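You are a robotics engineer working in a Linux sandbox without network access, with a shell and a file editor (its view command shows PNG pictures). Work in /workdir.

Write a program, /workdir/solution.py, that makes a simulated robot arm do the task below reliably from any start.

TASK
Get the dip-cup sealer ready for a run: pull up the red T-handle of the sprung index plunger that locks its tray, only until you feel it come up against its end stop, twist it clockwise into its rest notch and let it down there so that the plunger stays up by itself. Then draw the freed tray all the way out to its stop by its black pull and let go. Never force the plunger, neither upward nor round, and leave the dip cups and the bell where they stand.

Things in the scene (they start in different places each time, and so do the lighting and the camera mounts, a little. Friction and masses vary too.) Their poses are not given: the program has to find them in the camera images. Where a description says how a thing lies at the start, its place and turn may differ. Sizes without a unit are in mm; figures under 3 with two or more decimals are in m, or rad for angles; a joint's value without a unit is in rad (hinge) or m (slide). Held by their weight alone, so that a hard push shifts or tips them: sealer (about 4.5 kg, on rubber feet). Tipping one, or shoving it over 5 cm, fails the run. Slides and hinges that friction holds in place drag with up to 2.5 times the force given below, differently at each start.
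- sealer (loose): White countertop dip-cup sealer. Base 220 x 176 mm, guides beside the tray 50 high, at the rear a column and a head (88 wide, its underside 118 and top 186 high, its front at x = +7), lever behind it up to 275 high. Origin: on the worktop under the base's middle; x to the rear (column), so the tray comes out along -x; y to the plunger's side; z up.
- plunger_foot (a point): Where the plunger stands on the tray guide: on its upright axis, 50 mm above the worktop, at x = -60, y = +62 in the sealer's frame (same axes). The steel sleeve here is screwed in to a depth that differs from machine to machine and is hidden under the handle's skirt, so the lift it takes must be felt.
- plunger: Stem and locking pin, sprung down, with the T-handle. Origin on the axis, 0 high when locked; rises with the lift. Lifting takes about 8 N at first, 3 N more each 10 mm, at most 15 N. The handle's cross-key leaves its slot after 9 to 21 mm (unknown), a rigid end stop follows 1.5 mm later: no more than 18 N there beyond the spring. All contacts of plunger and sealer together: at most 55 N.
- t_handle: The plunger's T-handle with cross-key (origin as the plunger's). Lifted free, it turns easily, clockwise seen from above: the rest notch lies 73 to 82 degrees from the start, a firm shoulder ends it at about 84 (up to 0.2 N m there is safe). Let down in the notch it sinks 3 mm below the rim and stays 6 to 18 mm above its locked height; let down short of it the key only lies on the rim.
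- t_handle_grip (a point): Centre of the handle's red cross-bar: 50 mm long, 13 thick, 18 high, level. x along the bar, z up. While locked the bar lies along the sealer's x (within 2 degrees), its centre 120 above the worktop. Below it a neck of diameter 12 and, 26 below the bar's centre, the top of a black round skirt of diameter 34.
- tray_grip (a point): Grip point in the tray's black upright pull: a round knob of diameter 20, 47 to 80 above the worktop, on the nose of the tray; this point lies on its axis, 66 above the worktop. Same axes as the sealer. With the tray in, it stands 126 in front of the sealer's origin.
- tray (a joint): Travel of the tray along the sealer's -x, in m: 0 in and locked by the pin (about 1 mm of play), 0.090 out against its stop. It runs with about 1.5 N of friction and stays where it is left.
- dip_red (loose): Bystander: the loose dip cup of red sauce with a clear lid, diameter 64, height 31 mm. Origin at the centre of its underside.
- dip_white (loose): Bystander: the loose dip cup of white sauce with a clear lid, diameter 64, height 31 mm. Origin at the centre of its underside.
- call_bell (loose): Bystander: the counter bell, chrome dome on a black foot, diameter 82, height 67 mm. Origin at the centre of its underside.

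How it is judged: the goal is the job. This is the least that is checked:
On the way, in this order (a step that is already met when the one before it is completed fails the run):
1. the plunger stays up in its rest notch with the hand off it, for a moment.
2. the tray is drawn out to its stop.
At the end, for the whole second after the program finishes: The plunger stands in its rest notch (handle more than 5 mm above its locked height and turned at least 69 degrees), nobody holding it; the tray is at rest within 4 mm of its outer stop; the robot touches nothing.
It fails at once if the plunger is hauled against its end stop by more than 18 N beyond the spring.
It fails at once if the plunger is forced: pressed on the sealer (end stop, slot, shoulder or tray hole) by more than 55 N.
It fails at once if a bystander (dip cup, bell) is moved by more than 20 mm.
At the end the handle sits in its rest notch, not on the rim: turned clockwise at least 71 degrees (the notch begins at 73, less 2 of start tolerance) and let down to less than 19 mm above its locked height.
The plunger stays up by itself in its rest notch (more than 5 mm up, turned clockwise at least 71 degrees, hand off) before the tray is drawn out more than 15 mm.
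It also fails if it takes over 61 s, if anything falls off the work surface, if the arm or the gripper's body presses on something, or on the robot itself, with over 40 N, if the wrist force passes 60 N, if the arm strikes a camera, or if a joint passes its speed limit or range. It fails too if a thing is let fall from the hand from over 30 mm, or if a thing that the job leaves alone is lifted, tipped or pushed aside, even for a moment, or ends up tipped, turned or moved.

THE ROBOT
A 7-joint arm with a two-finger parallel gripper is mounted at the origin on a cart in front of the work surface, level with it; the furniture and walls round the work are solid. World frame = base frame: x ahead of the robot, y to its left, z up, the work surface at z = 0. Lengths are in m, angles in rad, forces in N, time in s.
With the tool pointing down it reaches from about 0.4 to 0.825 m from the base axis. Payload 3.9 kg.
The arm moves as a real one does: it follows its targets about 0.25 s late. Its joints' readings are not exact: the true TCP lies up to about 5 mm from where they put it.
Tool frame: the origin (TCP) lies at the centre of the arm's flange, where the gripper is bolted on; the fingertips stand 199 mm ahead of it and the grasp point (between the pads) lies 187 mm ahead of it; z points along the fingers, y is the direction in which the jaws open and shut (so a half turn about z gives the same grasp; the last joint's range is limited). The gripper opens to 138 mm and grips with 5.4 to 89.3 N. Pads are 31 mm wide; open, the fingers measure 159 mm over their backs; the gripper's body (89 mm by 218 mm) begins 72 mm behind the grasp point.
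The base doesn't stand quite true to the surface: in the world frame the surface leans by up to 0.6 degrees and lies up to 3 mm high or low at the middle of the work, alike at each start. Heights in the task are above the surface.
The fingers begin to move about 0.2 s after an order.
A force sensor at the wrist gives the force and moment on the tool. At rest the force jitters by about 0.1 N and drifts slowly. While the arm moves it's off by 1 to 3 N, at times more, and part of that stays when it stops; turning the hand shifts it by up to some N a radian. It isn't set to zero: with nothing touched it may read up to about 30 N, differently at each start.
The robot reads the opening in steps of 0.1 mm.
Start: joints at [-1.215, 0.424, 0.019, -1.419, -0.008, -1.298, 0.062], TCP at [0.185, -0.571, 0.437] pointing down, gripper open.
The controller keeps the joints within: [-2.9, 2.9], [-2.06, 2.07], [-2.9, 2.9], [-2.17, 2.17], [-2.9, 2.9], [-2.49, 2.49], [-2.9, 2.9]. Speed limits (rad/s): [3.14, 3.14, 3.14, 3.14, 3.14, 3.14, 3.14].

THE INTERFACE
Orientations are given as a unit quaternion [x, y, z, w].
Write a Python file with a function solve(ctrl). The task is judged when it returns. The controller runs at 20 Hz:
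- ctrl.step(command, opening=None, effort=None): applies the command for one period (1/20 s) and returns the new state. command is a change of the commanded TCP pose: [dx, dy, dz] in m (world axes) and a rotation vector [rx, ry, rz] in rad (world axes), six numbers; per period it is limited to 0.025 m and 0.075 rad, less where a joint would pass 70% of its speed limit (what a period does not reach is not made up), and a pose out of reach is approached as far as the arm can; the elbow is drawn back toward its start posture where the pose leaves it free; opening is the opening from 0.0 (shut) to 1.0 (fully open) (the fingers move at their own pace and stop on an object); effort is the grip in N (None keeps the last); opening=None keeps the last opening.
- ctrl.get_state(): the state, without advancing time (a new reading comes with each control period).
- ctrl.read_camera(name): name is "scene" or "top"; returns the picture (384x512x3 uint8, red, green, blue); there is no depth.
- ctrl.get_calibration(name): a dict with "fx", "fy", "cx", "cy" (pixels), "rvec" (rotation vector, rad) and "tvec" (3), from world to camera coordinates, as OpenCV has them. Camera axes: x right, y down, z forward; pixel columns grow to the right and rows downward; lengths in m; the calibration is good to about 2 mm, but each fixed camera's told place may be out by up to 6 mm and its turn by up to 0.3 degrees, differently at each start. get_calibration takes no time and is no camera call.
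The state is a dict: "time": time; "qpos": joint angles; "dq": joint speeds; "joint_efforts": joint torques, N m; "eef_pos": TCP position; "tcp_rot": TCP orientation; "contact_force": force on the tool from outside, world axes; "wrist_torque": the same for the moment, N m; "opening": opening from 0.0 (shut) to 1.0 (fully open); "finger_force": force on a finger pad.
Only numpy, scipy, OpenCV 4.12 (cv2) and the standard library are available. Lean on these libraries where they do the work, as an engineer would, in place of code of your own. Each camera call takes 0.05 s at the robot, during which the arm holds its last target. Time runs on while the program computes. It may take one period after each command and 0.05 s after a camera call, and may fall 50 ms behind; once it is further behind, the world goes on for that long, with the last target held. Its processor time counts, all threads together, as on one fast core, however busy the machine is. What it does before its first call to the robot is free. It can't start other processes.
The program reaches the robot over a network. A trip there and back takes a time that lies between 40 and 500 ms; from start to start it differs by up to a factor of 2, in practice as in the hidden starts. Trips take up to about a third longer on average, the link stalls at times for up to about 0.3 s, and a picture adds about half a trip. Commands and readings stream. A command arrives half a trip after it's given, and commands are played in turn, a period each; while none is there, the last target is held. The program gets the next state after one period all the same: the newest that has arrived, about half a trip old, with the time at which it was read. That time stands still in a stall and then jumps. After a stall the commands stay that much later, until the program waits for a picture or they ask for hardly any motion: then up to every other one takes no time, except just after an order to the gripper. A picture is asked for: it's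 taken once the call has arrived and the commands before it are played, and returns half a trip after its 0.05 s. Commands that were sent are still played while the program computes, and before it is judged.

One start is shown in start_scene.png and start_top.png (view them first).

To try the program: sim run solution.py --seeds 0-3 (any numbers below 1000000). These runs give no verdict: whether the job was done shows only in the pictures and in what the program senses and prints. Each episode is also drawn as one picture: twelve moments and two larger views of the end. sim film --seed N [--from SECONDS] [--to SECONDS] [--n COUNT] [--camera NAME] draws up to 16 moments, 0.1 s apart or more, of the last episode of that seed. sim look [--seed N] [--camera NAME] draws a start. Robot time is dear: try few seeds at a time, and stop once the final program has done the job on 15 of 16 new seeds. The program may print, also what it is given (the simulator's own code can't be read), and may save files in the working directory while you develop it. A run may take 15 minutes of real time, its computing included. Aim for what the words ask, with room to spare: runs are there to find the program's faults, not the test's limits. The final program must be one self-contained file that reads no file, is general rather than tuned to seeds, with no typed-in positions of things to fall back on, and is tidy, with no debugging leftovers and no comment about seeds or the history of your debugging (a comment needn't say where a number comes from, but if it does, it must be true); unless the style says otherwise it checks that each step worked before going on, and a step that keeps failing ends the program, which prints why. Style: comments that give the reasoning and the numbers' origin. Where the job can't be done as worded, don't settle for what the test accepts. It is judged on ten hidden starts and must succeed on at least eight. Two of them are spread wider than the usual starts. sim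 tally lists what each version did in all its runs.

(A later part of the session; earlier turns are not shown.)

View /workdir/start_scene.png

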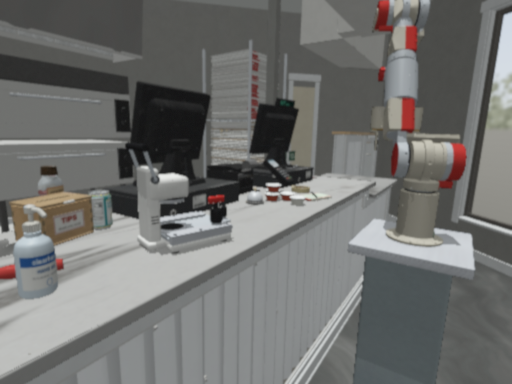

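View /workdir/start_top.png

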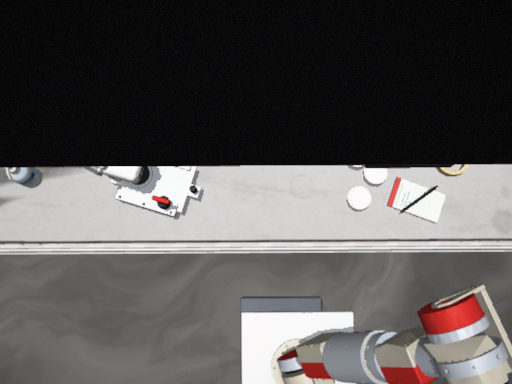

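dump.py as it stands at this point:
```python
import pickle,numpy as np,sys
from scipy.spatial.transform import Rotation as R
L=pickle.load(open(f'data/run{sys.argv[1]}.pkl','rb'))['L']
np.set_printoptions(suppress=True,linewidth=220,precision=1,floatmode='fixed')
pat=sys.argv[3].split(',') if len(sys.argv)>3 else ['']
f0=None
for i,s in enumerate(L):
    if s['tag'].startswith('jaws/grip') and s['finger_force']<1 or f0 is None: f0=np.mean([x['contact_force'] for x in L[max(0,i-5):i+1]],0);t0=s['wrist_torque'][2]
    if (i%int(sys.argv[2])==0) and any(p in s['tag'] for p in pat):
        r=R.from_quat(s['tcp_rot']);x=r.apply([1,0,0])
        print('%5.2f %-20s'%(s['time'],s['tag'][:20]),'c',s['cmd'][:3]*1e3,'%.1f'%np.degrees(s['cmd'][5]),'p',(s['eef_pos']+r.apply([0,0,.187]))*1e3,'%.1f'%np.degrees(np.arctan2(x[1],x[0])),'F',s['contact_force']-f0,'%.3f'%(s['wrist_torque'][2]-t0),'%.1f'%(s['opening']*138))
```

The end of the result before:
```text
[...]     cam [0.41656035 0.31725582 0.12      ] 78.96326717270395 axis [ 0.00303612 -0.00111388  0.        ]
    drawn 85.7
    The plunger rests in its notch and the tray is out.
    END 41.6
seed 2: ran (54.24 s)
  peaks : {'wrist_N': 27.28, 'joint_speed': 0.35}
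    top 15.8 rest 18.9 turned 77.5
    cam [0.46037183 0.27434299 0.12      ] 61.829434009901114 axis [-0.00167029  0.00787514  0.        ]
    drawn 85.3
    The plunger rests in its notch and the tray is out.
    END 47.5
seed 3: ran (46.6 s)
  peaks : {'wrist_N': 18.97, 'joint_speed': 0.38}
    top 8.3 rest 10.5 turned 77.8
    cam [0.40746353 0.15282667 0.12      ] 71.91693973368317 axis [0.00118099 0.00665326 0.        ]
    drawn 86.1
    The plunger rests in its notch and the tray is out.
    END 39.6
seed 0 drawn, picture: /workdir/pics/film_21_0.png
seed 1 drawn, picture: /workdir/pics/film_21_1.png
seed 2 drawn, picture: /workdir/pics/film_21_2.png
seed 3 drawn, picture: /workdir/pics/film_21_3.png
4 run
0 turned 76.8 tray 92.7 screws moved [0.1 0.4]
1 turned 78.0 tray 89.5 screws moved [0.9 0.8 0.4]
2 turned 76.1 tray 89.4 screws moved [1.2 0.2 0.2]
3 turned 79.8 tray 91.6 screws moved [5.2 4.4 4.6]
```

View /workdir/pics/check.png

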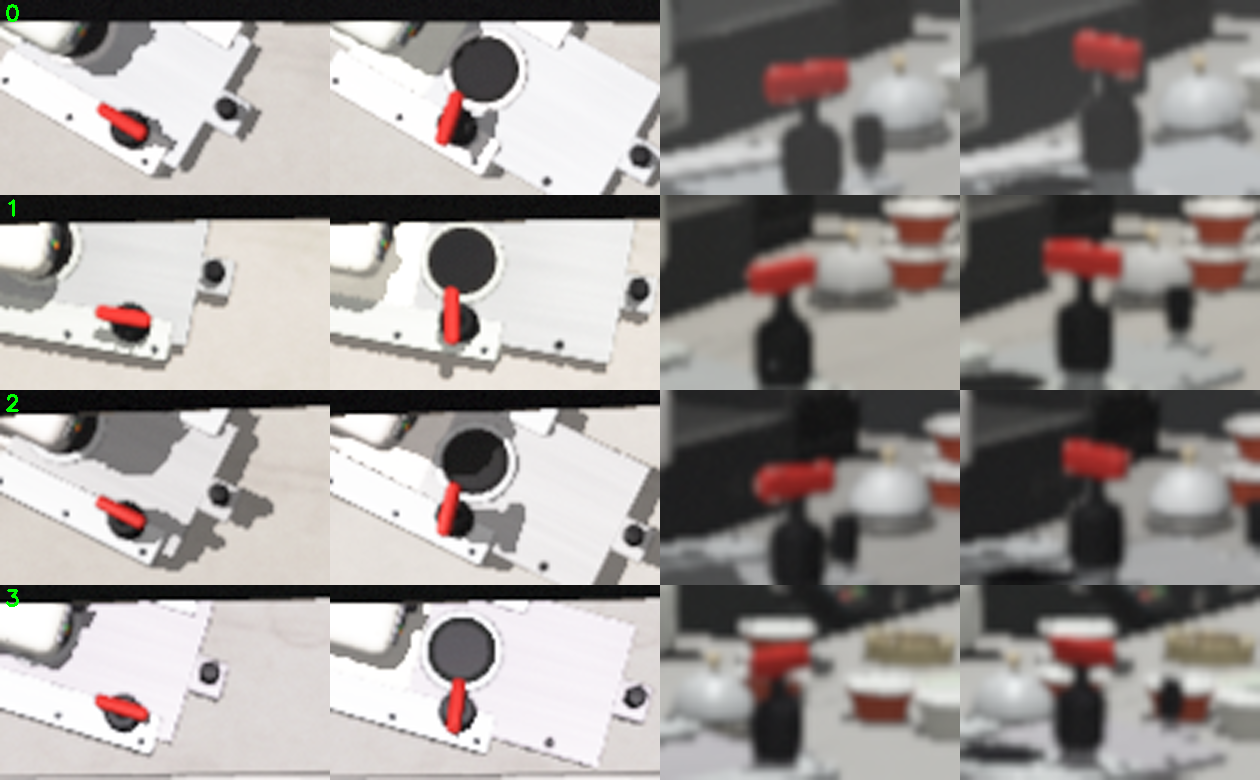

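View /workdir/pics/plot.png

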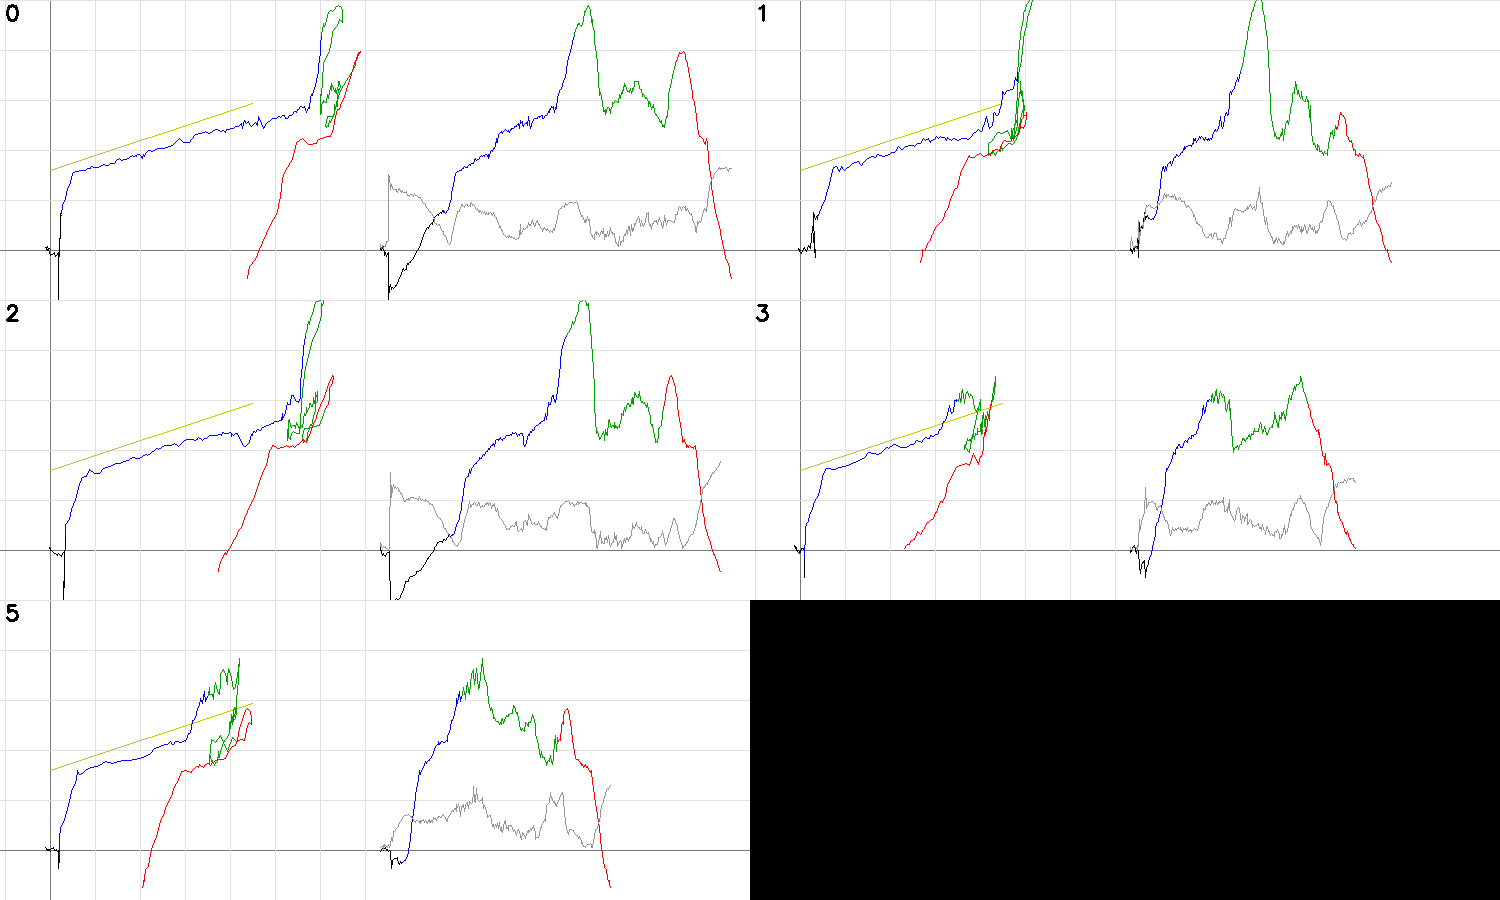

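```bash
cd /workdir; python3 dump.py 1 4 grip/take,raise,twist,let_down; python3 - <<'E'
import pickle,numpy as np
np.set_printoptions(suppress=True,linewidth=220,precision=1,floatmode='fixed')
L=pickle.load(open('data/run1.pkl','rb'))['L']
I=[i for i,s in enumerate(L) if 'twist' in s['tag']]
for i in range(I[0]-40,I[0]+70,4): s=L[i];print('%.2f'%s['time'],(s['qpos']-L[I[0]]['qpos'])*1e3,s['joint_efforts'],s['wrist_torque']*10,s['finger_force'])
E
```

```bash
cd /workdir; python3 dump.py 3 4 grip,raise,twist,let_,draw
```

```text
 8.30 grip/take            c [ 231.5  888.4 -127.8] 151.0 p [414.9 316.2 121.0] 79.0 F [-0.6  0.3  0.3] -0.004 59.9
 8.49 grip/take            c [ 231.5  888.4 -127.8] 151.0 p [416.2 317.3 121.9] 79.0 F [-0.2  0.1 -0.4] -0.006 45.1
 8.70 grip/take            c [ 231.5  888.4 -127.8] 151.0 p [421.1 316.2 122.4] 78.2 F [ 0.2  0.6 -2.7] -0.044 13.2
 8.89 grip/take            c [ 231.5  888.4 -127.8] 151.0 p [420.4 316.7 122.4] 78.6 F [ 2.1  0.7 -2.7] 0.014 13.0
 9.10 grip/take            c [ 231.8  888.4 -127.8] 151.0 p [419.9 317.3 122.8] 78.9 F [ 4.3  0.3 -3.4] -0.007 12.9
 9.30 raise_to_stop/latch  c [ 232.2  888.4 -127.4] 151.0 p [419.8 317.4 122.8] 79.0 F [ 4.4  0.3 -3.1] 0.013 12.9
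 9.49 raise_to_stop/latch  c [ 232.6  888.4 -125.8] 151.0 p [419.9 317.4 122.8] 79.0 F [ 4.2  0.3 -3.4] 0.003 12.9
 9.70 raise_to_stop/latch  c [ 233.0  888.5 -124.2] 151.0 p [420.0 317.6 123.4] 79.0 F [ 4.6  0.8 -4.7] -0.004 12.9
 9.90 raise_to_stop/latch  c [ 233.4  888.5 -122.6] 151.0 p [420.1 317.8 124.4] 79.0 F [ 4.6  1.5 -7.5] 0.003 12.9
10.10 raise_to_stop/latch  c [ 233.9  888.7 -121.0] 151.0 p [420.1 317.9 125.5] 79.5 F [ 5.3  1.5 -8.4] 0.003 12.9
10.30 raise_to_stop/latch  c [ 234.4  888.8 -119.4] 151.0 p [420.3 318.0 126.7] 79.5 F [ 5.4  1.4 -8.7] 0.020 12.9
10.49 raise_to_stop/latch  c [ 234.9  889.0 -117.8] 151.0 p [420.4 318.1 127.9] 79.4 F [ 5.2  1.6 -8.8] 0.010 12.9
10.70 raise_to_stop/latch  c [ 235.4  889.1 -116.2] 151.0 p [420.5 318.2 129.2] 79.4 F [ 4.8  1.5 -9.2] 0.021 12.9
10.90 raise_to_stop/latch  c [ 235.9  889.3 -115.1] 151.0 p [420.7 318.4 130.4] 79.4 F [ 4.9  1.8 -9.4] 0.001 12.9
11.10 raise_to_stop/latch  c [ 236.4  889.4 -114.4] 151.0 p [420.8 318.5 131.6] 79.4 F [  4.4   1.9 -10.0] 0.013 12.9
11.30 raise_to_stop/latch  c [ 236.8  889.6 -113.7] 151.0 p [421.0 318.6 132.5] 79.4 F [  4.0   1.7 -10.3] 0.018 12.9
11.50 raise_to_stop/latch  c [ 237.2  889.8 -113.0] 151.0 p [421.1 318.7 133.4] 79.4 F [  3.9   1.4 -10.5] 0.010 12.9
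11.70 raise_to_stop/latch  c [ 237.5  889.9 -112.3] 151.0 p [421.3 318.8 134.6] 79.3 F [  3.0   1.5 -11.1] 0.004 12.9
11.88 raise_to_stop/latch  c [ 237.8  890.0 -111.6] 151.0 p [421.5 318.9 135.5] 79.1 F [  2.2   1.5 -11.0] 0.008 12.9
12.10 raise_to_stop/latch  c [ 238.0  890.1 -110.9] 151.0 p [421.6 319.1 136.4] 79.1 F [  2.1   1.1 -11.4] 0.004 12.9
12.30 raise_to_stop/latch  c [ 238.1  890.2 -110.2] 151.0 p [421.8 319.3 137.1] 79.0 F [  1.4   0.8 -11.0] 0.026 12.9
12.50 raise_to_stop/latch  c [ 238.2  890.2 -109.5] 151.0 p [421.8 319.4 137.9] 79.0 F [  1.0   0.8 -11.1] 0.006 12.9
12.70 raise_to_stop/latch  c [ 238.2  890.2 -108.8] 151.0 p [421.8 319.5 139.6] 79.1 F [  1.0   1.1 -11.1] 0.015 12.9
12.89 raise_to_stop/latch  c [ 238.2  890.3 -108.1] 151.0 p [421.8 319.5 140.7] 79.1 F [  1.3   1.1 -12.0] 0.010 12.9
13.10 raise_to_stop/latch  c [ 238.3  890.3 -107.4] 151.0 p [421.9 319.7 141.3] 79.1 F [  0.7   0.8 -12.6] 0.005 12.9
13.29 raise_to_stop/latch  c [ 238.3  890.3 -106.7] 151.0 p [421.9 320.4 142.0] 79.1 F [  0.3   0.6 -12.1] -0.009 12.9
13.50 raise_to_stop/latch  c [ 238.3  890.3 -106.0] 151.0 p [422.3 320.5 142.5] 79.1 F [ -0.7   1.6 -13.8] 0.008 12.9
13.70 raise_to_stop/latch  c [ 238.3  890.4 -105.3] 151.0 p [422.8 320.9 143.3] 79.0 F [ -1.2   3.0 -15.4] 0.001 12.9
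13.90 raise_to_stop/latch  c [ 238.2  890.6 -105.0] 151.0 p [423.9 320.4 144.3] 78.9 F [  0.2   3.6 -16.1] 0.004 12.9
14.10 raise_to_stop/latch  c [ 238.2  890.9 -104.9] 151.0 p [424.1 320.6 144.8] 78.9 F [  0.2   4.1 -17.1] -0.001 12.9
14.30 raise_to_stop/latch  c [ 238.2  891.3 -104.9] 151.0 p [424.3 320.7 145.0] 79.0 F [  0.5   3.9 -17.8] -0.010 12.9
14.50 twist/latch          c [ 238.3  891.6 -105.1] 150.5 p [424.3 320.7 145.2] 78.9 F [  0.9   3.9 -19.7] -0.006 12.9
14.70 twist/latch          c [ 238.4  892.0 -105.5] 149.1 p [424.2 320.8 145.4] 78.8 F [  2.2   3.7 -21.7] -0.000 12.9
14.90 twist/latch          c [ 238.6  892.4 -106.2] 146.9 p [424.3 320.8 145.7] 77.9 F [  2.8   3.3 -23.6] 0.009 12.9
15.10 twist/latch          c [ 238.9  892.7 -107.2] 143.9 p [424.4 320.8 146.2] 76.4 F [  3.2   2.4 -24.7] 0.014 12.9
15.30 twist/latch          c [ 239.3  893.0 -108.2] 140.4 p [424.5 321.1 146.9] 73.9 F [  3.7   3.7 -26.9] -0.008 12.9
15.50 twist/latch          c [ 239.7  893.3 -109.3] 136.3 p [424.6 321.3 146.6] 70.8 F [  3.8   2.8 -24.7] -0.021 12.9
15.70 twist/latch          c [ 240.0  893.5 -110.1] 132.9 p [424.8 321.3 146.0] 67.1 F [  1.9   1.7 -22.4] -0.012 12.9
15.90 twist/latch          c [ 240.2  893.7 -110.8] 128.0 p [425.0 321.3 145.2] 63.3 F [  1.1   1.4 -17.6] 0.001 12.9
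16.10 twist/latch          c [ 240.3  893.8 -110.8] 122.9 p [425.4 321.3 144.6] 59.2 F [  0.6   0.0 -12.1] -0.023 12.9
16.30 twist/latch          c [ 240.4  893.8 -110.4] 117.6 p [425.8 321.0 144.3] 54.4 F [  1.0   0.7 -11.1] -0.021 12.9
16.49 twist/latch          c [ 240.5  893.9 -109.8] 112.2 p [426.1 320.9 144.3] 49.5 F [  0.6  -0.5 -11.5] -0.028 12.9
16.70 twist/latch          c [ 240.5  893.8 -109.3] 106.9 p [426.4 321.1 144.7] 44.0 F [  0.6  -0.5 -11.2] -0.041 12.9
16.90 twist/latch          c [ 240.6  893.8 -108.8] 101.6 p [426.6 321.0 144.9] 38.6 F [  1.8  -0.7 -13.0] -0.049 12.9
17.10 twist/latch          c [ 240.7  893.7 -108.5] 96.4 p [426.9 320.8 145.1] 33.2 F [  1.7   0.1 -14.6] -0.029 12.9
17.30 twist/latch          c [ 240.9  893.7 -108.4] 91.6 p [427.1 320.6 145.3] 28.0 F [  2.4  -0.6 -15.6] -0.040 12.9
17.50 twist/latch          c [ 241.1  893.7 -108.4] 87.2 p [427.1 320.6 145.5] 23.0 F [  2.4   0.1 -15.9] -0.033 12.9
17.70 twist/latch          c [ 241.2  893.7 -108.3] 83.2 p [427.1 320.8 145.6] 18.3 F [  2.2   0.8 -15.9] -0.024 12.9
17.90 twist/latch          c [ 241.4  893.7 -108.2] 79.8 p [427.2 320.7 145.6] 14.4 F [  2.3   0.3 -14.9] -0.030 12.9
18.10 twist/latch          c [ 241.5  893.7 -108.1] 77.0 p [427.1 321.0 145.7] 10.6 F [  2.2  -1.3 -13.3] -0.027 13.0
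18.29 twist/latch          c [ 241.7  893.7 -107.9] 75.0 p [426.8 321.4 145.0] 7.5 F [  1.9  -1.2 -11.1] -0.028 13.0
18.50 twist/latch          c [ 241.9  893.5 -107.4] 73.8 p [427.1 321.4 143.5] 4.6 F [  0.2  -1.8 -10.1] -0.019 13.0
18.70 twist/latch          c [ 241.9  893.3 -106.7] 73.5 p [427.3 321.4 143.1] 2.7 F [ 0.2 -2.6 -9.9] -0.005 13.0
18.90 twist/latch          c [ 241.9  893.1 -106.1] 73.5 p [427.5 321.7 142.6] 1.9 F [-0.7 -3.5 -9.5] 0.001 13.0
19.10 twist/latch          c [ 241.9  892.7 -105.4] 73.5 p [427.7 321.8 141.9] 1.6 F [-1.5 -4.1 -9.7] -0.008 13.0
19.30 twist/latch          c [ 241.7  892.2 -104.7] 73.5 p [427.8 322.3 142.7] 1.4 F [ -1.7  -4.6 -11.7] -0.006 13.2
19.49 twist/latch          c [ 241.5  891.8 -104.2] 73.5 p [426.7 324.3 144.8] 1.5 F [ -2.3  -3.1 -11.7] -0.019 13.2
19.70 let_down/latch       c [ 241.3  891.5 -104.6] 73.5 p [427.0 323.1 145.7] 1.5 F [ -2.1  -2.2 -12.1] -0.025 13.0
19.90 let_down/latch       c [ 241.2  891.4 -106.0] 73.5 p [427.4 322.2 146.1] 1.5 F [ -0.8  -1.1 -13.7] -0.009 13.0
20.10 let_down/latch       c [ 241.2  891.3 -107.4] 73.5 p [427.4 321.4 145.5] 1.5 F [ -0.7  -0.8 -13.1] 0.011 13.0
20.30 let_down/latch       c [ 241.2  891.3 -108.7] 73.5 p [427.3 320.6 144.5] 1.5 F [ -0.8  -1.5 -11.3] -0.009 13.0
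20.49 let_down/latch       c [ 241.1  891.2 -109.9] 73.5 p [427.2 320.4 143.3] 1.5 F [ -0.2  -1.7 -10.6] -0.009 13.0
20.70 let_down/latch       c [ 241.1  891.1 -111.1] 73.5 p [427.1 320.3 142.0] 1.5 F [ 0.1 -2.3 -9.5] -0.016 13.0
20.90 let_down/latch       c [ 241.1  891.0 -112.1] 73.5 p [427.0 320.3 140.9] 1.5 F [-0.1 -2.9 -9.7] -0.017 13.0
21.10 let_down/latch       c [ 241.1  890.8 -113.2] 73.5 p [426.9 320.2 139.9] 1.5 F [ 0.3 -2.7 -9.2] -0.024 13.0
21.30 let_down/latch       c [ 241.2  890.6 -114.2] 73.5 p [426.9 319.7 138.9] 1.5 F [-0.1 -2.8 -8.1] -0.009 13.0
21.50 let_down/latch       c [ 241.1  890.3 -115.0] 73.5 p [427.0 319.1 138.1] 1.4 F [-1.5 -3.5 -6.0] -0.028 13.0
21.70 let_down/latch       c [ 241.0  890.0 -115.7] 73.5 p [427.1 318.4 137.2] 1.3 F [-2.3 -4.2 -4.0] -0.031 12.9
21.90 let_down/latch       c [ 240.8  889.6 -116.1] 73.5 p [427.2 317.9 136.4] 1.3 F [-3.1 -4.6 -2.6] -0.021 12.9
22.10 let_down/latch       c [ 240.5  889.1 -116.5] 73.5 p [427.2 317.4 135.7] 1.3 F [-3.2 -4.7 -1.6] -0.019 12.9
22.30 settle/let_down      c [ 240.5  889.1 -116.5] 73.5 p [427.3 316.8 135.0] 1.2 F [-3.3 -5.1 -0.4] -0.033 12.9
22.49 settle/let_down      c [ 240.5  889.1 -116.5] 73.5 p [427.3 316.4 134.4] 1.1 F [-3.7 -5.3  0.6] -0.034 12.9
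12.35 [-11.3   5.8  16.1 -12.6  -6.8  10.6   6.4] [  1.9 -44.2  -5.1  21.2   0.2  -0.6  -0.1] [-5.9 -1.5 -1.1] 49.96262490749359
12.55 [ -9.5   5.1  13.9 -10.6  -5.8   7.8   5.1] [  2.0 -46.0  -5.0  21.3   0.2  -0.5  -0.1] [-5.9 -1.4 -0.9] 49.962199330329895
12.75 [-7.7  3.4 11.8 -8.9 -5.0  5.0  3.9] [  2.1 -46.2  -5.0  21.5   0.2  -0.3  -0.1] [-6.3 -1.7 -0.9] 49.961509108543396
12.95 [-6.3  2.5  9.9 -7.6 -4.0  3.0  2.9] [  1.9 -46.5  -5.1  21.7   0.2   0.2  -0.1] [-6.7 -1.2 -0.9] 49.96117830276489
13.14 [-4.8  2.1  8.2 -6.8 -3.3  2.5  2.1] [  1.5 -47.1  -5.0  22.5   0.2   0.5  -0.1] [-8.5  0.2 -1.0] 49.95997488498688
13.35 [-3.4  1.5  7.0 -5.2 -1.8  2.2  1.5] [  0.6 -46.9  -5.6  22.7  -0.1   0.4  -0.1] [-7.2  3.5 -0.9] 49.98380362987518
13.55 [-3.2  1.4  5.8 -4.3 -0.5  2.1  1.0] [  0.2 -48.3  -6.5  23.3  -0.3  -0.0  -0.2] [-5.1  5.4 -1.0] 49.98037397861481
13.75 [-3.0  0.9  4.8 -2.9  0.1  1.0  0.4] [  0.8 -49.1  -7.4  23.7  -0.6  -0.3  -0.2] [-2.9  5.9 -0.9] 49.972137808799744
13.95 [-2.5  0.1  2.7 -0.9  0.1  0.2  0.4] [  0.6 -49.0  -7.3  22.7  -0.8  -0.7  -0.2] [-0.7  3.8 -1.0] 49.977248311042786
14.13 [-1.3 -0.0  1.3 -0.5 -0.0  0.0 -0.0] [  0.7 -49.6  -7.2  23.2  -0.6  -0.7  -0.1] [-1.5  3.1 -1.1] 49.973716735839844
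14.35 [0.0 0.0 0.0 0.0 0.0 0.0 0.0] [  0.8 -49.1  -7.2  23.6  -0.4  -0.6  -0.2] [-1.3  2.9 -1.0] 49.97367560863495
14.55 [ 1.1  0.1 -1.2  0.6  0.5 -0.8 -0.2] [  1.1 -47.7  -7.0  24.0  -0.4  -0.9  -0.2] [-1.6  0.8 -1.0] 49.96603846549988
14.74 [ 2.8  0.3 -3.2  1.4  1.2 -1.6  3.3] [  1.3 -44.4  -6.7  24.4  -0.3  -1.2   0.1] [-1.9 -1.3 -1.1] 49.96018052101135
14.94 [ 6.4  0.5 -7.8  2.3  3.0 -1.9 20.0] [  1.7 -38.7  -6.4  25.0  -0.2  -1.2   0.1] [-2.8 -2.9 -1.0] 49.956963658332825
15.15 [ 12.0   0.6 -15.2   3.6   6.4  -1.7  49.1] [  1.8 -31.6  -6.6  25.0  -0.1  -1.0   0.1] [-2.3 -4.0 -1.0] 49.961684346199036
15.35 [ 19.1   1.0 -24.4   5.2  11.2  -1.3  91.0] [  1.8 -26.4  -6.8  25.2  -0.4  -0.4   0.1] [-1.5 -3.4 -1.3] 49.958717823028564
15.53 [ 26.7   3.9 -34.7   7.3  15.8  -1.8 138.4] [  1.8 -26.3  -6.5  24.9  -0.1   0.2   0.2] [-2.7 -3.4 -1.1] 49.96208846569061
15.75 [ 36.7   7.7 -48.5  10.1  22.1  -1.8 204.9] [  1.8 -25.1  -6.4  24.7  -0.1   0.6   0.2] [-5.0 -1.8 -1.1] 49.98661458492279
15.95 [ 45.1  12.9 -59.9  14.1  27.2  -4.2 265.5] [  1.7 -22.6  -6.0  22.5   0.3   0.7   0.2] [-6.9 -2.1 -1.2] 50.01910865306854
16.15 [ 54.4  17.0 -73.1  17.8  33.1  -5.8 334.7] [  2.0 -21.5  -5.7  22.0   0.4   0.8   0.2] [-8.0 -2.2 -1.2] 50.04591107368469
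16.35 [ 64.7  20.2 -87.7  20.5  39.7  -6.0 413.5] [  2.2 -21.4  -5.5  22.1   0.5   0.7   0.2] [-9.6 -2.1 -1.3] 50.08665204048157
16.54 [  74.7   22.9 -101.7   23.1   46.2   -6.3  493.9] [  2.2 -21.5  -5.4  22.5   0.6   0.2   0.2] [-11.6  -2.0  -1.2] 50.1436972618103
16.75 [  85.3   25.5 -116.2   26.3   53.7   -6.9  584.2] [  2.1 -21.9  -5.7  22.7   0.6  -0.2   0.2] [-11.0  -2.0  -1.4] 50.20830273628235
16.95 [  94.6   28.0 -129.6   29.2   60.2   -8.2  671.9] [  2.2 -22.3  -5.8  22.8   0.7  -0.4   0.2] [-11.1  -3.6  -1.5] 50.30478537082672
17.15 [ 102.7   30.4 -141.8   31.8   66.5   -9.3  759.1] [  2.2 -22.9  -6.1  23.1   0.6  -0.5   0.2] [-10.5  -4.7  -1.2] 50.395880341529846
17.34 [ 109.8   32.5 -152.2   34.0   71.8  -10.5  840.8] [  2.3 -23.1  -6.3  23.2   0.6  -0.6   0.2] [-10.3  -5.5  -1.4] 50.48359751701355
17.52 [ 115.6   34.3 -160.3   35.9   76.2  -11.5  912.7] [  2.1 -23.2  -6.6  23.2   0.5  -0.6   0.2] [-10.1  -5.1  -1.4] 50.539387464523315
17.75 [ 121.8   36.3 -168.8   38.0   80.9  -12.7 1000.5] [  2.0 -23.1  -6.6  23.2   0.5  -0.6   0.2] [-10.2  -4.7  -1.2] 50.62529683113098
```

```text
 8.16 grip/take            c [ 222.6  723.8 -127.9] 143.9 p [405.6 152.1 121.0] 71.9 F [-0.1  0.0 -0.3] 0.002 59.9
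 8.37 grip/take            c [ 222.6  723.8 -127.9] 143.9 p [406.4 152.5 121.4] 71.9 F [ 0.1 -0.2  0.3] -0.002 52.5
 8.57 grip/take            c [ 222.6  723.8 -127.9] 143.9 p [406.5 153.4 121.9] 72.3 F [-2.8  1.1  1.7] 0.013 13.2
 8.77 jaws/grip            c [ 222.5  723.8 -127.9] 143.9 p [406.7 153.3 121.9] 72.1 F [-3.3  1.0  1.3] 0.027 13.2
 8.97 grip/take            c [ 222.1  723.9 -127.9] 143.9 p [406.6 153.3 121.9] 72.0 F [-4.3  1.2  1.7] 0.041 12.9
 9.16 grip/take            c [ 221.7  724.0 -127.9] 143.9 p [406.6 153.2 122.0] 72.0 F [-4.6  1.5  0.7] 0.048 12.9
 9.38 raise_to_stop/latch  c [ 221.3  724.2 -126.3] 143.9 p [406.5 153.2 122.0] 71.9 F [-4.4  1.7 -1.1] 0.033 12.9
 9.57 raise_to_stop/latch  c [ 220.9  724.3 -124.7] 143.9 p [406.6 153.2 122.3] 71.9 F [-3.8  1.2 -2.8] 0.044 12.9
 9.78 raise_to_stop/latch  c [ 220.5  724.5 -123.1] 143.9 p [406.6 153.5 122.8] 71.9 F [-4.0  1.3 -4.1] 0.033 12.9
 9.97 raise_to_stop/latch  c [ 220.2  724.6 -121.5] 143.9 p [406.5 153.8 123.8] 71.9 F [-2.3  1.8 -6.7] 0.018 12.9
10.17 raise_to_stop/latch  c [ 220.0  724.8 -119.9] 143.9 p [406.3 154.1 125.9] 71.9 F [-0.9  2.2 -8.2] 0.018 12.9
10.38 raise_to_stop/latch  c [ 219.9  724.9 -118.3] 143.9 p [406.1 154.1 128.6] 71.9 F [-0.3  2.2 -9.2] 0.010 12.9
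10.57 raise_to_stop/latch  c [ 219.9  725.0 -116.7] 143.9 p [406.0 154.1 130.6] 71.9 F [ 0.3  2.1 -9.9] 0.002 12.9
10.76 raise_to_stop/latch  c [ 219.9  725.1 -115.3] 143.9 p [405.9 154.3 132.1] 71.9 F [  1.0   1.8 -10.6] -0.003 12.9
10.97 raise_to_stop/latch  c [ 220.0  725.3 -114.6] 143.9 p [405.9 154.4 133.7] 71.9 F [  1.3   1.7 -10.5] 0.007 12.9
11.16 raise_to_stop/latch  c [ 220.1  725.4 -113.9] 143.9 p [405.8 154.6 134.8] 71.9 F [  1.3   1.4 -10.9] -0.004 12.9
11.38 raise_to_stop/latch  c [ 220.2  725.5 -113.2] 143.9 p [405.8 154.7 135.6] 71.9 F [  1.5   1.4 -11.1] -0.013 12.9
11.57 raise_to_stop/latch  c [ 220.2  725.5 -112.5] 143.9 p [405.8 155.0 136.3] 71.9 F [  1.2   1.7 -11.3] -0.000 12.9
11.75 raise_to_stop/latch  c [ 220.3  725.6 -111.8] 143.9 p [405.8 155.0 136.9] 71.9 F [  1.4   1.5 -12.1] -0.010 12.9
11.97 raise_to_stop/latch  c [ 220.4  725.7 -111.3] 143.9 p [405.9 155.4 137.6] 71.9 F [  1.9   2.4 -12.9] -0.011 12.9
12.18 raise_to_stop/latch  c [ 220.6  725.9 -111.1] 143.9 p [406.0 155.8 138.3] 71.8 F [  2.5   3.2 -13.6] -0.018 12.9
12.38 raise_to_stop/latch  c [ 220.8  726.2 -111.1] 143.9 p [406.1 156.1 138.8] 71.8 F [  2.6   3.9 -14.9] 0.002 12.9
12.57 twist/latch          c [ 221.0  726.6 -111.1] 143.8 p [406.2 156.3 139.1] 71.7 F [  2.7   4.1 -15.3] -0.006 12.9
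12.78 twist/latch          c [ 221.3  727.0 -111.2] 142.9 p [406.2 156.6 139.4] 71.6 F [  2.5   3.8 -15.7] -0.014 12.9
12.97 twist/latch          c [ 221.5  727.4 -111.3] 141.0 p [406.4 157.1 139.9] 71.3 F [  2.5   4.2 -15.5] -0.009 12.9
13.16 twist/latch          c [ 221.7  727.8 -111.4] 138.5 p [406.5 157.5 140.3] 70.4 F [  2.1   4.3 -15.2] 0.010 12.9
13.38 twist/latch          c [ 221.9  728.2 -111.5] 135.2 p [406.8 158.0 141.0] 68.4 F [  2.3   3.2 -13.9] -0.002 12.9
13.57 twist/latch          c [ 222.1  728.5 -111.5] 131.3 p [407.2 158.1 141.4] 65.8 F [  1.1   3.9 -14.0] 0.010 12.9
13.77 twist/latch          c [ 222.2  728.9 -111.4] 127.0 p [407.2 157.9 140.2] 63.2 F [-0.8  3.0 -9.7] 0.093 12.9
13.97 twist/latch          c [ 222.1  729.2 -110.9] 122.3 p [407.1 158.1 139.7] 59.1 F [ -0.6   4.0 -10.4] 0.028 12.9
14.18 twist/latch          c [ 222.1  729.6 -110.4] 117.2 p [407.0 158.2 139.9] 54.8 F [ -0.1   3.4 -10.6] 0.052 12.9
14.38 twist/latch          c [ 222.0  729.9 -110.0] 112.0 p [407.0 158.3 140.2] 50.0 F [  0.2   3.2 -10.9] 0.037 12.9
14.57 twist/latch          c [ 222.0  730.3 -109.6] 106.6 p [406.9 158.4 140.6] 45.2 F [ -0.3   2.5 -11.1] 0.064 12.9
14.77 twist/latch          c [ 222.0  730.5 -109.2] 101.2 p [406.8 158.5 141.0] 40.0 F [ -0.6   2.9 -11.6] 0.067 12.9
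14.93 twist/latch          c [ 222.0  730.8 -108.9] 95.9 p [406.8 158.5 141.2] 35.5 F [ -0.4   2.3 -11.9] 0.078 12.9
15.18 wait_for_link/twist  c [ 221.9  730.8 -108.8] 94.6 p [407.0 158.6 141.5] 29.2 F [  1.0   2.5 -11.9] 0.088 12.9
15.38 twist/latch          c [ 222.0  731.0 -108.5] 89.5 p [407.0 159.1 141.7] 25.7 F [  0.7   2.5 -11.6] 0.078 12.9
15.57 twist/latch          c [ 222.0  731.2 -108.3] 84.7 p [406.9 159.4 141.6] 23.3 F [  0.5   1.4 -12.2] 0.082 12.9
15.76 twist/latch          c [ 222.1  731.4 -108.0] 80.2 p [406.9 159.7 141.6] 20.3 F [  0.8   1.7 -12.1] 0.095 12.9
15.97 twist/latch          c [ 222.1  731.5 -107.7] 76.3 p [406.9 160.1 141.7] 15.7 F [  0.7   1.3 -12.4] 0.100 12.9
16.17 twist/latch          c [ 222.1  731.7 -107.5] 72.8 p [407.2 160.2 141.9] 11.2 F [  0.5   1.7 -13.0] 0.118 12.9
16.36 twist/latch          c [ 222.2  731.8 -107.3] 70.1 p [407.5 160.2 142.1] 7.1 F [  0.6   1.0 -13.3] 0.120 13.0
16.57 twist/latch          c [ 222.2  731.9 -107.2] 68.1 p [407.7 160.4 142.3] 3.0 F [  1.0   1.7 -13.9] 0.130 13.0
16.76 twist/latch          c [ 222.2  732.0 -107.0] 66.9 p [407.9 161.0 142.6] 0.1 F [  1.1   1.5 -14.3] 0.128 13.0
16.98 twist/latch          c [ 222.3  732.2 -107.0] 66.6 p [408.1 161.3 142.9] -2.6 F [  2.0   2.9 -15.1] 0.160 13.0
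17.16 twist/latch          c [ 222.5  732.4 -107.0] 66.6 p [408.2 161.5 143.1] -4.2 F [  3.2   3.3 -16.3] 0.192 13.0
17.38 twist/latch          c [ 222.8  732.7 -107.1] 66.6 p [408.2 161.6 143.1] -5.2 F [  3.7   3.6 -16.6] 0.216 13.0
17.55 twist/latch          c [ 223.2  733.1 -107.3] 66.6 p [408.6 160.8 143.1] -5.6 F [  3.8   3.3 -17.1] 0.208 13.0
17.77 twist/latch          c [ 223.5  733.4 -107.4] 66.6 p [408.3 161.3 142.8] -5.6 F [  3.2   3.2 -15.6] 0.188 13.0
17.98 let_down/latch       c [ 223.8  733.7 -108.2] 66.6 p [408.3 161.6 142.6] -5.5 F [  2.3   2.5 -14.1] 0.174 13.0
18.18 let_down/latch       c [ 223.9  733.9 -109.6] 66.6 p [408.3 161.8 142.3] -5.5 F [  1.4   1.5 -13.0] 0.159 13.0
18.38 let_down/latch       c [ 224.0  734.0 -110.9] 66.6 p [408.3 162.0 142.1] -5.4 F [  0.9   1.1 -11.9] 0.163 13.0
18.57 let_down/latch       c [ 224.0  734.1 -112.3] 66.6 p [408.1 162.3 141.9] -5.4 F [  0.8   0.7 -11.8] 0.146 13.0
18.76 let_down/latch       c [ 224.0  734.1 -113.5] 66.6 p [408.8 162.4 141.7] -5.4 F [-2.7 -1.1 -9.4] 0.134 13.2
18.97 let_down/latch       c [ 223.8  734.0 -114.5] 66.6 p [408.9 163.2 140.3] -5.4 F [-4.2 -1.0 -8.5] 0.089 13.2
19.18 let_down/latch       c [ 223.4  733.9 -115.5] 66.6 p [408.9 163.1 138.9] -5.4 F [-4.7 -1.8 -8.3] 0.075 13.2
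19.37 let_down/latch       c [ 222.9  733.7 -116.3] 66.6 p [408.9 163.0 137.6] -5.4 F [-5.8 -2.1 -5.4] 0.079 13.2
19.57 let_down/latch       c [ 222.4  733.5 -116.9] 66.6 p [408.7 162.4 136.6] -5.5 F [-5.9 -2.8 -3.8] 0.057 13.2
19.77 let_down/latch       c [ 221.8  733.2 -117.3] 66.6 p [408.6 161.7 135.8] -5.6 F [-6.1 -2.9 -2.8] 0.072 13.2
19.96 let_down/latch       c [ 221.1  733.0 -117.7] 66.6 p [408.4 161.1 135.1] -5.7 F [-6.6 -2.4 -1.8] 0.068 13.0
20.15 settle/let_down      c [ 221.0  732.9 -117.8] 66.6 p [408.3 160.5 134.3] -5.7 F [-6.6 -2.6 -1.6] 0.048 13.0
20.38 settle/let_down      c [ 221.0  732.9 -117.8] 66.6 p [408.1 159.9 133.6] -5.8 F [-6.8 -2.4 -0.6] 0.052 13.0
20.57 settle/let_down      c [ 221.0  732.9 -117.8] 66.6 p [408.0 159.5 133.1] -5.8 F [-6.3 -2.4 -0.1] 0.062 13.0
20.77 let_go/main          c [ 221.0  732.9 -117.8] 66.6 p [408.0 159.4 132.9] -5.9 F [-6.8 -2.5  0.3] 0.057 13.0
20.96 let_go/main          c [ 221.0  732.9 -117.8] 66.6 p [408.1 159.7 132.8] -6.0 F [-6.3 -2.1  1.1] 0.062 13.3
21.16 let_go/main          c [ 221.0  732.9 -117.8] 66.6 p [415.2 163.0 133.7] -6.1 F [1.3 0.9 3.7] 0.063 30.0
29.38 grip/open            c [ 264.9  648.4 -178.4] 163.9 p [448.4  77.9  71.8] 91.9 F [-0.1  0.0  0.2] 0.007 52.0
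29.57 grip/open            c [ 264.9  648.4 -178.4] 163.9 p [448.1  77.8  71.7] 91.9 F [0.1 0.2 0.2] -0.001 52.0
29.77 grip/open            c [ 264.9  648.4 -178.4] 163.9 p [447.9  77.7  71.5] 91.9 F [0.3 0.3 0.2] 0.004 50.9
29.96 grip/open            c [ 265.0  648.4 -178.4] 163.9 p [450.4  78.1  71.6] 91.6 F [ 3.5 -0.9 -3.2] -0.021 19.7
30.18 grip/open            c [ 265.2  648.4 -178.4] 163.9 p [449.3  78.1  71.5] 91.6 F [ 2.6  0.3 -1.2] -0.102 19.7
30.37 grip/open            c [ 265.4  648.4 -178.4] 163.9 p [449.2  78.1  71.5] 91.8 F [ 4.5  0.6 -0.6] -0.086 19.7
30.57 grip/open            c [ 265.8  648.5 -178.4] 163.9 p [449.1  77.7  71.4] 91.8 F [5.0 0.3 0.3] -0.127 19.2
30.76 draw/open            c [ 266.1  648.1 -178.4] 163.9 p [449.1  77.6  71.4] 91.8 F [4.4 0.4 0.1] -0.112 19.2
30.96 draw/open            c [ 266.2  647.0 -178.4] 163.9 p [449.1  77.6  71.5] 91.8 F [ 4.3  0.5 -0.3] -0.130 19.2
31.18 draw/open            c [ 266.2  645.9 -178.4] 163.9 p [449.1  77.6  71.5] 91.8 F [ 3.8  0.6 -1.0] -0.140 19.2
31.37 draw/open            c [ 266.1  644.9 -178.5] 163.9 p [449.1  77.5  71.5] 91.9 F [ 3.4  1.1 -1.9] -0.167 19.2
31.56 draw/open            c [ 266.0  643.9 -178.6] 163.9 p [448.9  76.9  71.6] 92.0 F [ 2.8  1.5 -2.2] -0.185 19.2
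31.77 draw/open            c [ 265.9  642.9 -178.8] 163.9 p [448.7  75.9  71.6] 92.0 F [ 1.8  1.2 -2.0] -0.194 19.2
31.97 draw/open            c [ 265.6  641.9 -178.9] 163.9 p [448.4  74.6  71.5] 92.0 F [ 0.6  1.9 -1.9] -0.185 19.2
32.17 draw/open            c [ 264.8  639.5 -179.0] 163.9 p [448.2  73.3  71.5] 91.9 F [-1.1  2.6 -1.1] -0.181 19.2
32.38 draw/open            c [ 263.2  634.9 -179.1] 163.9 p [447.8  72.0  71.5] 91.9 F [-1.7  2.2 -1.5] -0.170 19.2
32.57 draw/open            c [ 261.2  629.3 -179.2] 163.9 p [448.2  70.8  71.5] 92.0 F [-2.5  2.5 -1.0] -0.105 19.2
32.77 draw/open            c [ 259.0  623.7 -179.3] 163.9 p [449.3  67.9  71.3] 92.2 F [-2.9  3.6  2.5] -0.001 19.2
32.97 draw/open            c [ 256.8  618.1 -178.8] 163.9 p [447.7  62.3  70.9] 92.1 F [-3.4  2.8 10.9] -0.011 19.2
33.17 draw/open            c [ 254.5  612.5 -177.7] 163.9 p [446.0  56.4  70.9] 92.1 F [-3.1  3.1 10.2] 0.011 19.2
33.36 draw/open            c [ 252.3  606.9 -176.6] 163.9 p [444.5  51.1  71.0] 92.1 F [-1.7  2.0  9.2] 0.005 19.2
33.58 draw/open            c [ 250.2  601.3 -175.7] 163.9 p [442.7  44.9  71.3] 92.1 F [0.2 1.7 4.2] 0.003 19.2
33.77 draw/open            c [ 248.3  595.6 -175.5] 163.9 p [440.9  39.8  71.9] 92.1 F [ 3.1  1.4 -3.1] -0.003 19.2
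33.96 draw/open            c [ 246.6  589.8 -175.7] 163.9 p [437.0  34.3  73.6] 91.6 F [ 2.9  1.3 -3.0] -0.040 19.2
34.17 draw/open            c [ 244.9  584.1 -175.9] 163.9 p [434.0  28.3  74.6] 91.7 F [ 3.7  1.2 -2.8] -0.132 19.2
34.38 draw/open            c [ 243.4  578.3 -176.2] 163.9 p [431.6  22.6  74.7] 91.8 F [ 3.2  1.3 -2.9] -0.189 19.2
34.57 draw/open            c [ 241.9  573.0 -176.4] 163.9 p [429.3  17.1  74.6] 91.8 F [ 4.1  0.9 -3.2] -0.244 19.2
34.77 draw/open            c [ 241.0  569.4 -176.7] 163.9 p [427.4  11.4  74.2] 91.8 F [ 3.1  1.7 -2.8] -0.259 19.2
34.97 draw/open            c [ 240.5  567.0 -177.0] 163.9 p [425.8   5.9  73.9] 91.9 F [ 3.2  1.5 -2.7] -0.278 19.2
35.17 draw/open            c [ 240.2  565.5 -177.2] 163.9 p [424.6   1.2  73.5] 91.9 F [ 2.1  1.5 -2.8] -0.267 19.2
35.36 draw/open            c [ 240.0  564.4 -177.4] 163.9 p [423.9  -1.6  73.3] 91.9 F [ 1.8  1.6 -2.5] -0.262 19.2
35.58 draw/open            c [ 239.8  563.7 -177.6] 163.9 p [423.4  -3.9  73.0] 91.9 F [ 0.9  2.1 -2.4] -0.242 19.2
35.77 draw/open            c [ 239.5  562.9 -177.8] 163.9 p [423.2  -5.2  72.8] 91.9 F [ 0.8  1.7 -2.4] -0.255 19.2
35.98 draw/open            c [ 239.3  562.1 -178.0] 163.9 p [423.0  -6.2  72.7] 91.9 F [ 0.3  2.2 -2.4] -0.247 19.2
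36.17 draw/open            c [ 239.0  561.4 -178.2] 163.9 p [422.9  -7.0  72.5] 91.9 F [-0.5  2.3 -2.8] -0.236 19.2
36.35 draw/open            c [ 238.7  560.6 -178.4] 163.9 p [422.8  -7.6  72.4] 91.9 F [-0.6  2.7 -2.7] -0.236 19.2
36.58 draw/open            c [ 238.3  559.9 -178.6] 163.9 p [423.2  -7.9  72.3] 92.0 F [ 0.2  4.3 -3.3] -0.222 19.2
36.77 draw/open            c [ 238.0  559.2 -178.9] 163.9 p [423.1  -8.0  72.1] 92.0 F [ 0.7  5.6 -3.9] -0.217 19.2
36.95 draw/open            c [ 237.6  558.5 -179.2] 163.9 p [423.0  -8.0  71.9] 92.0 F [ 0.8  6.7 -3.4] -0.247 19.2
37.17 draw/open            c [ 237.5  558.3 -179.3] 163.9 p [423.0  -8.1  71.8] 92.0 F [ 1.1  8.1 -1.8] -0.248 19.2
37.38 let_go/open          c [ 237.3  557.9 -179.4] 163.9 p [423.0  -8.1  71.6] 92.1 F [ 1.2  9.1 -0.1] -0.261 19.2
37.58 let_go/open          c [ 237.3  557.9 -179.4] 163.9 p [423.0  -8.2  71.5] 92.1 F [1.3 9.9 0.9] -0.249 19.2
37.77 let_go/open          c [ 237.3  557.9 -179.4] 163.9 p [420.8 -15.1  71.4] 91.9 F [ 0.0 -0.2  0.6] 0.008 38.2
```

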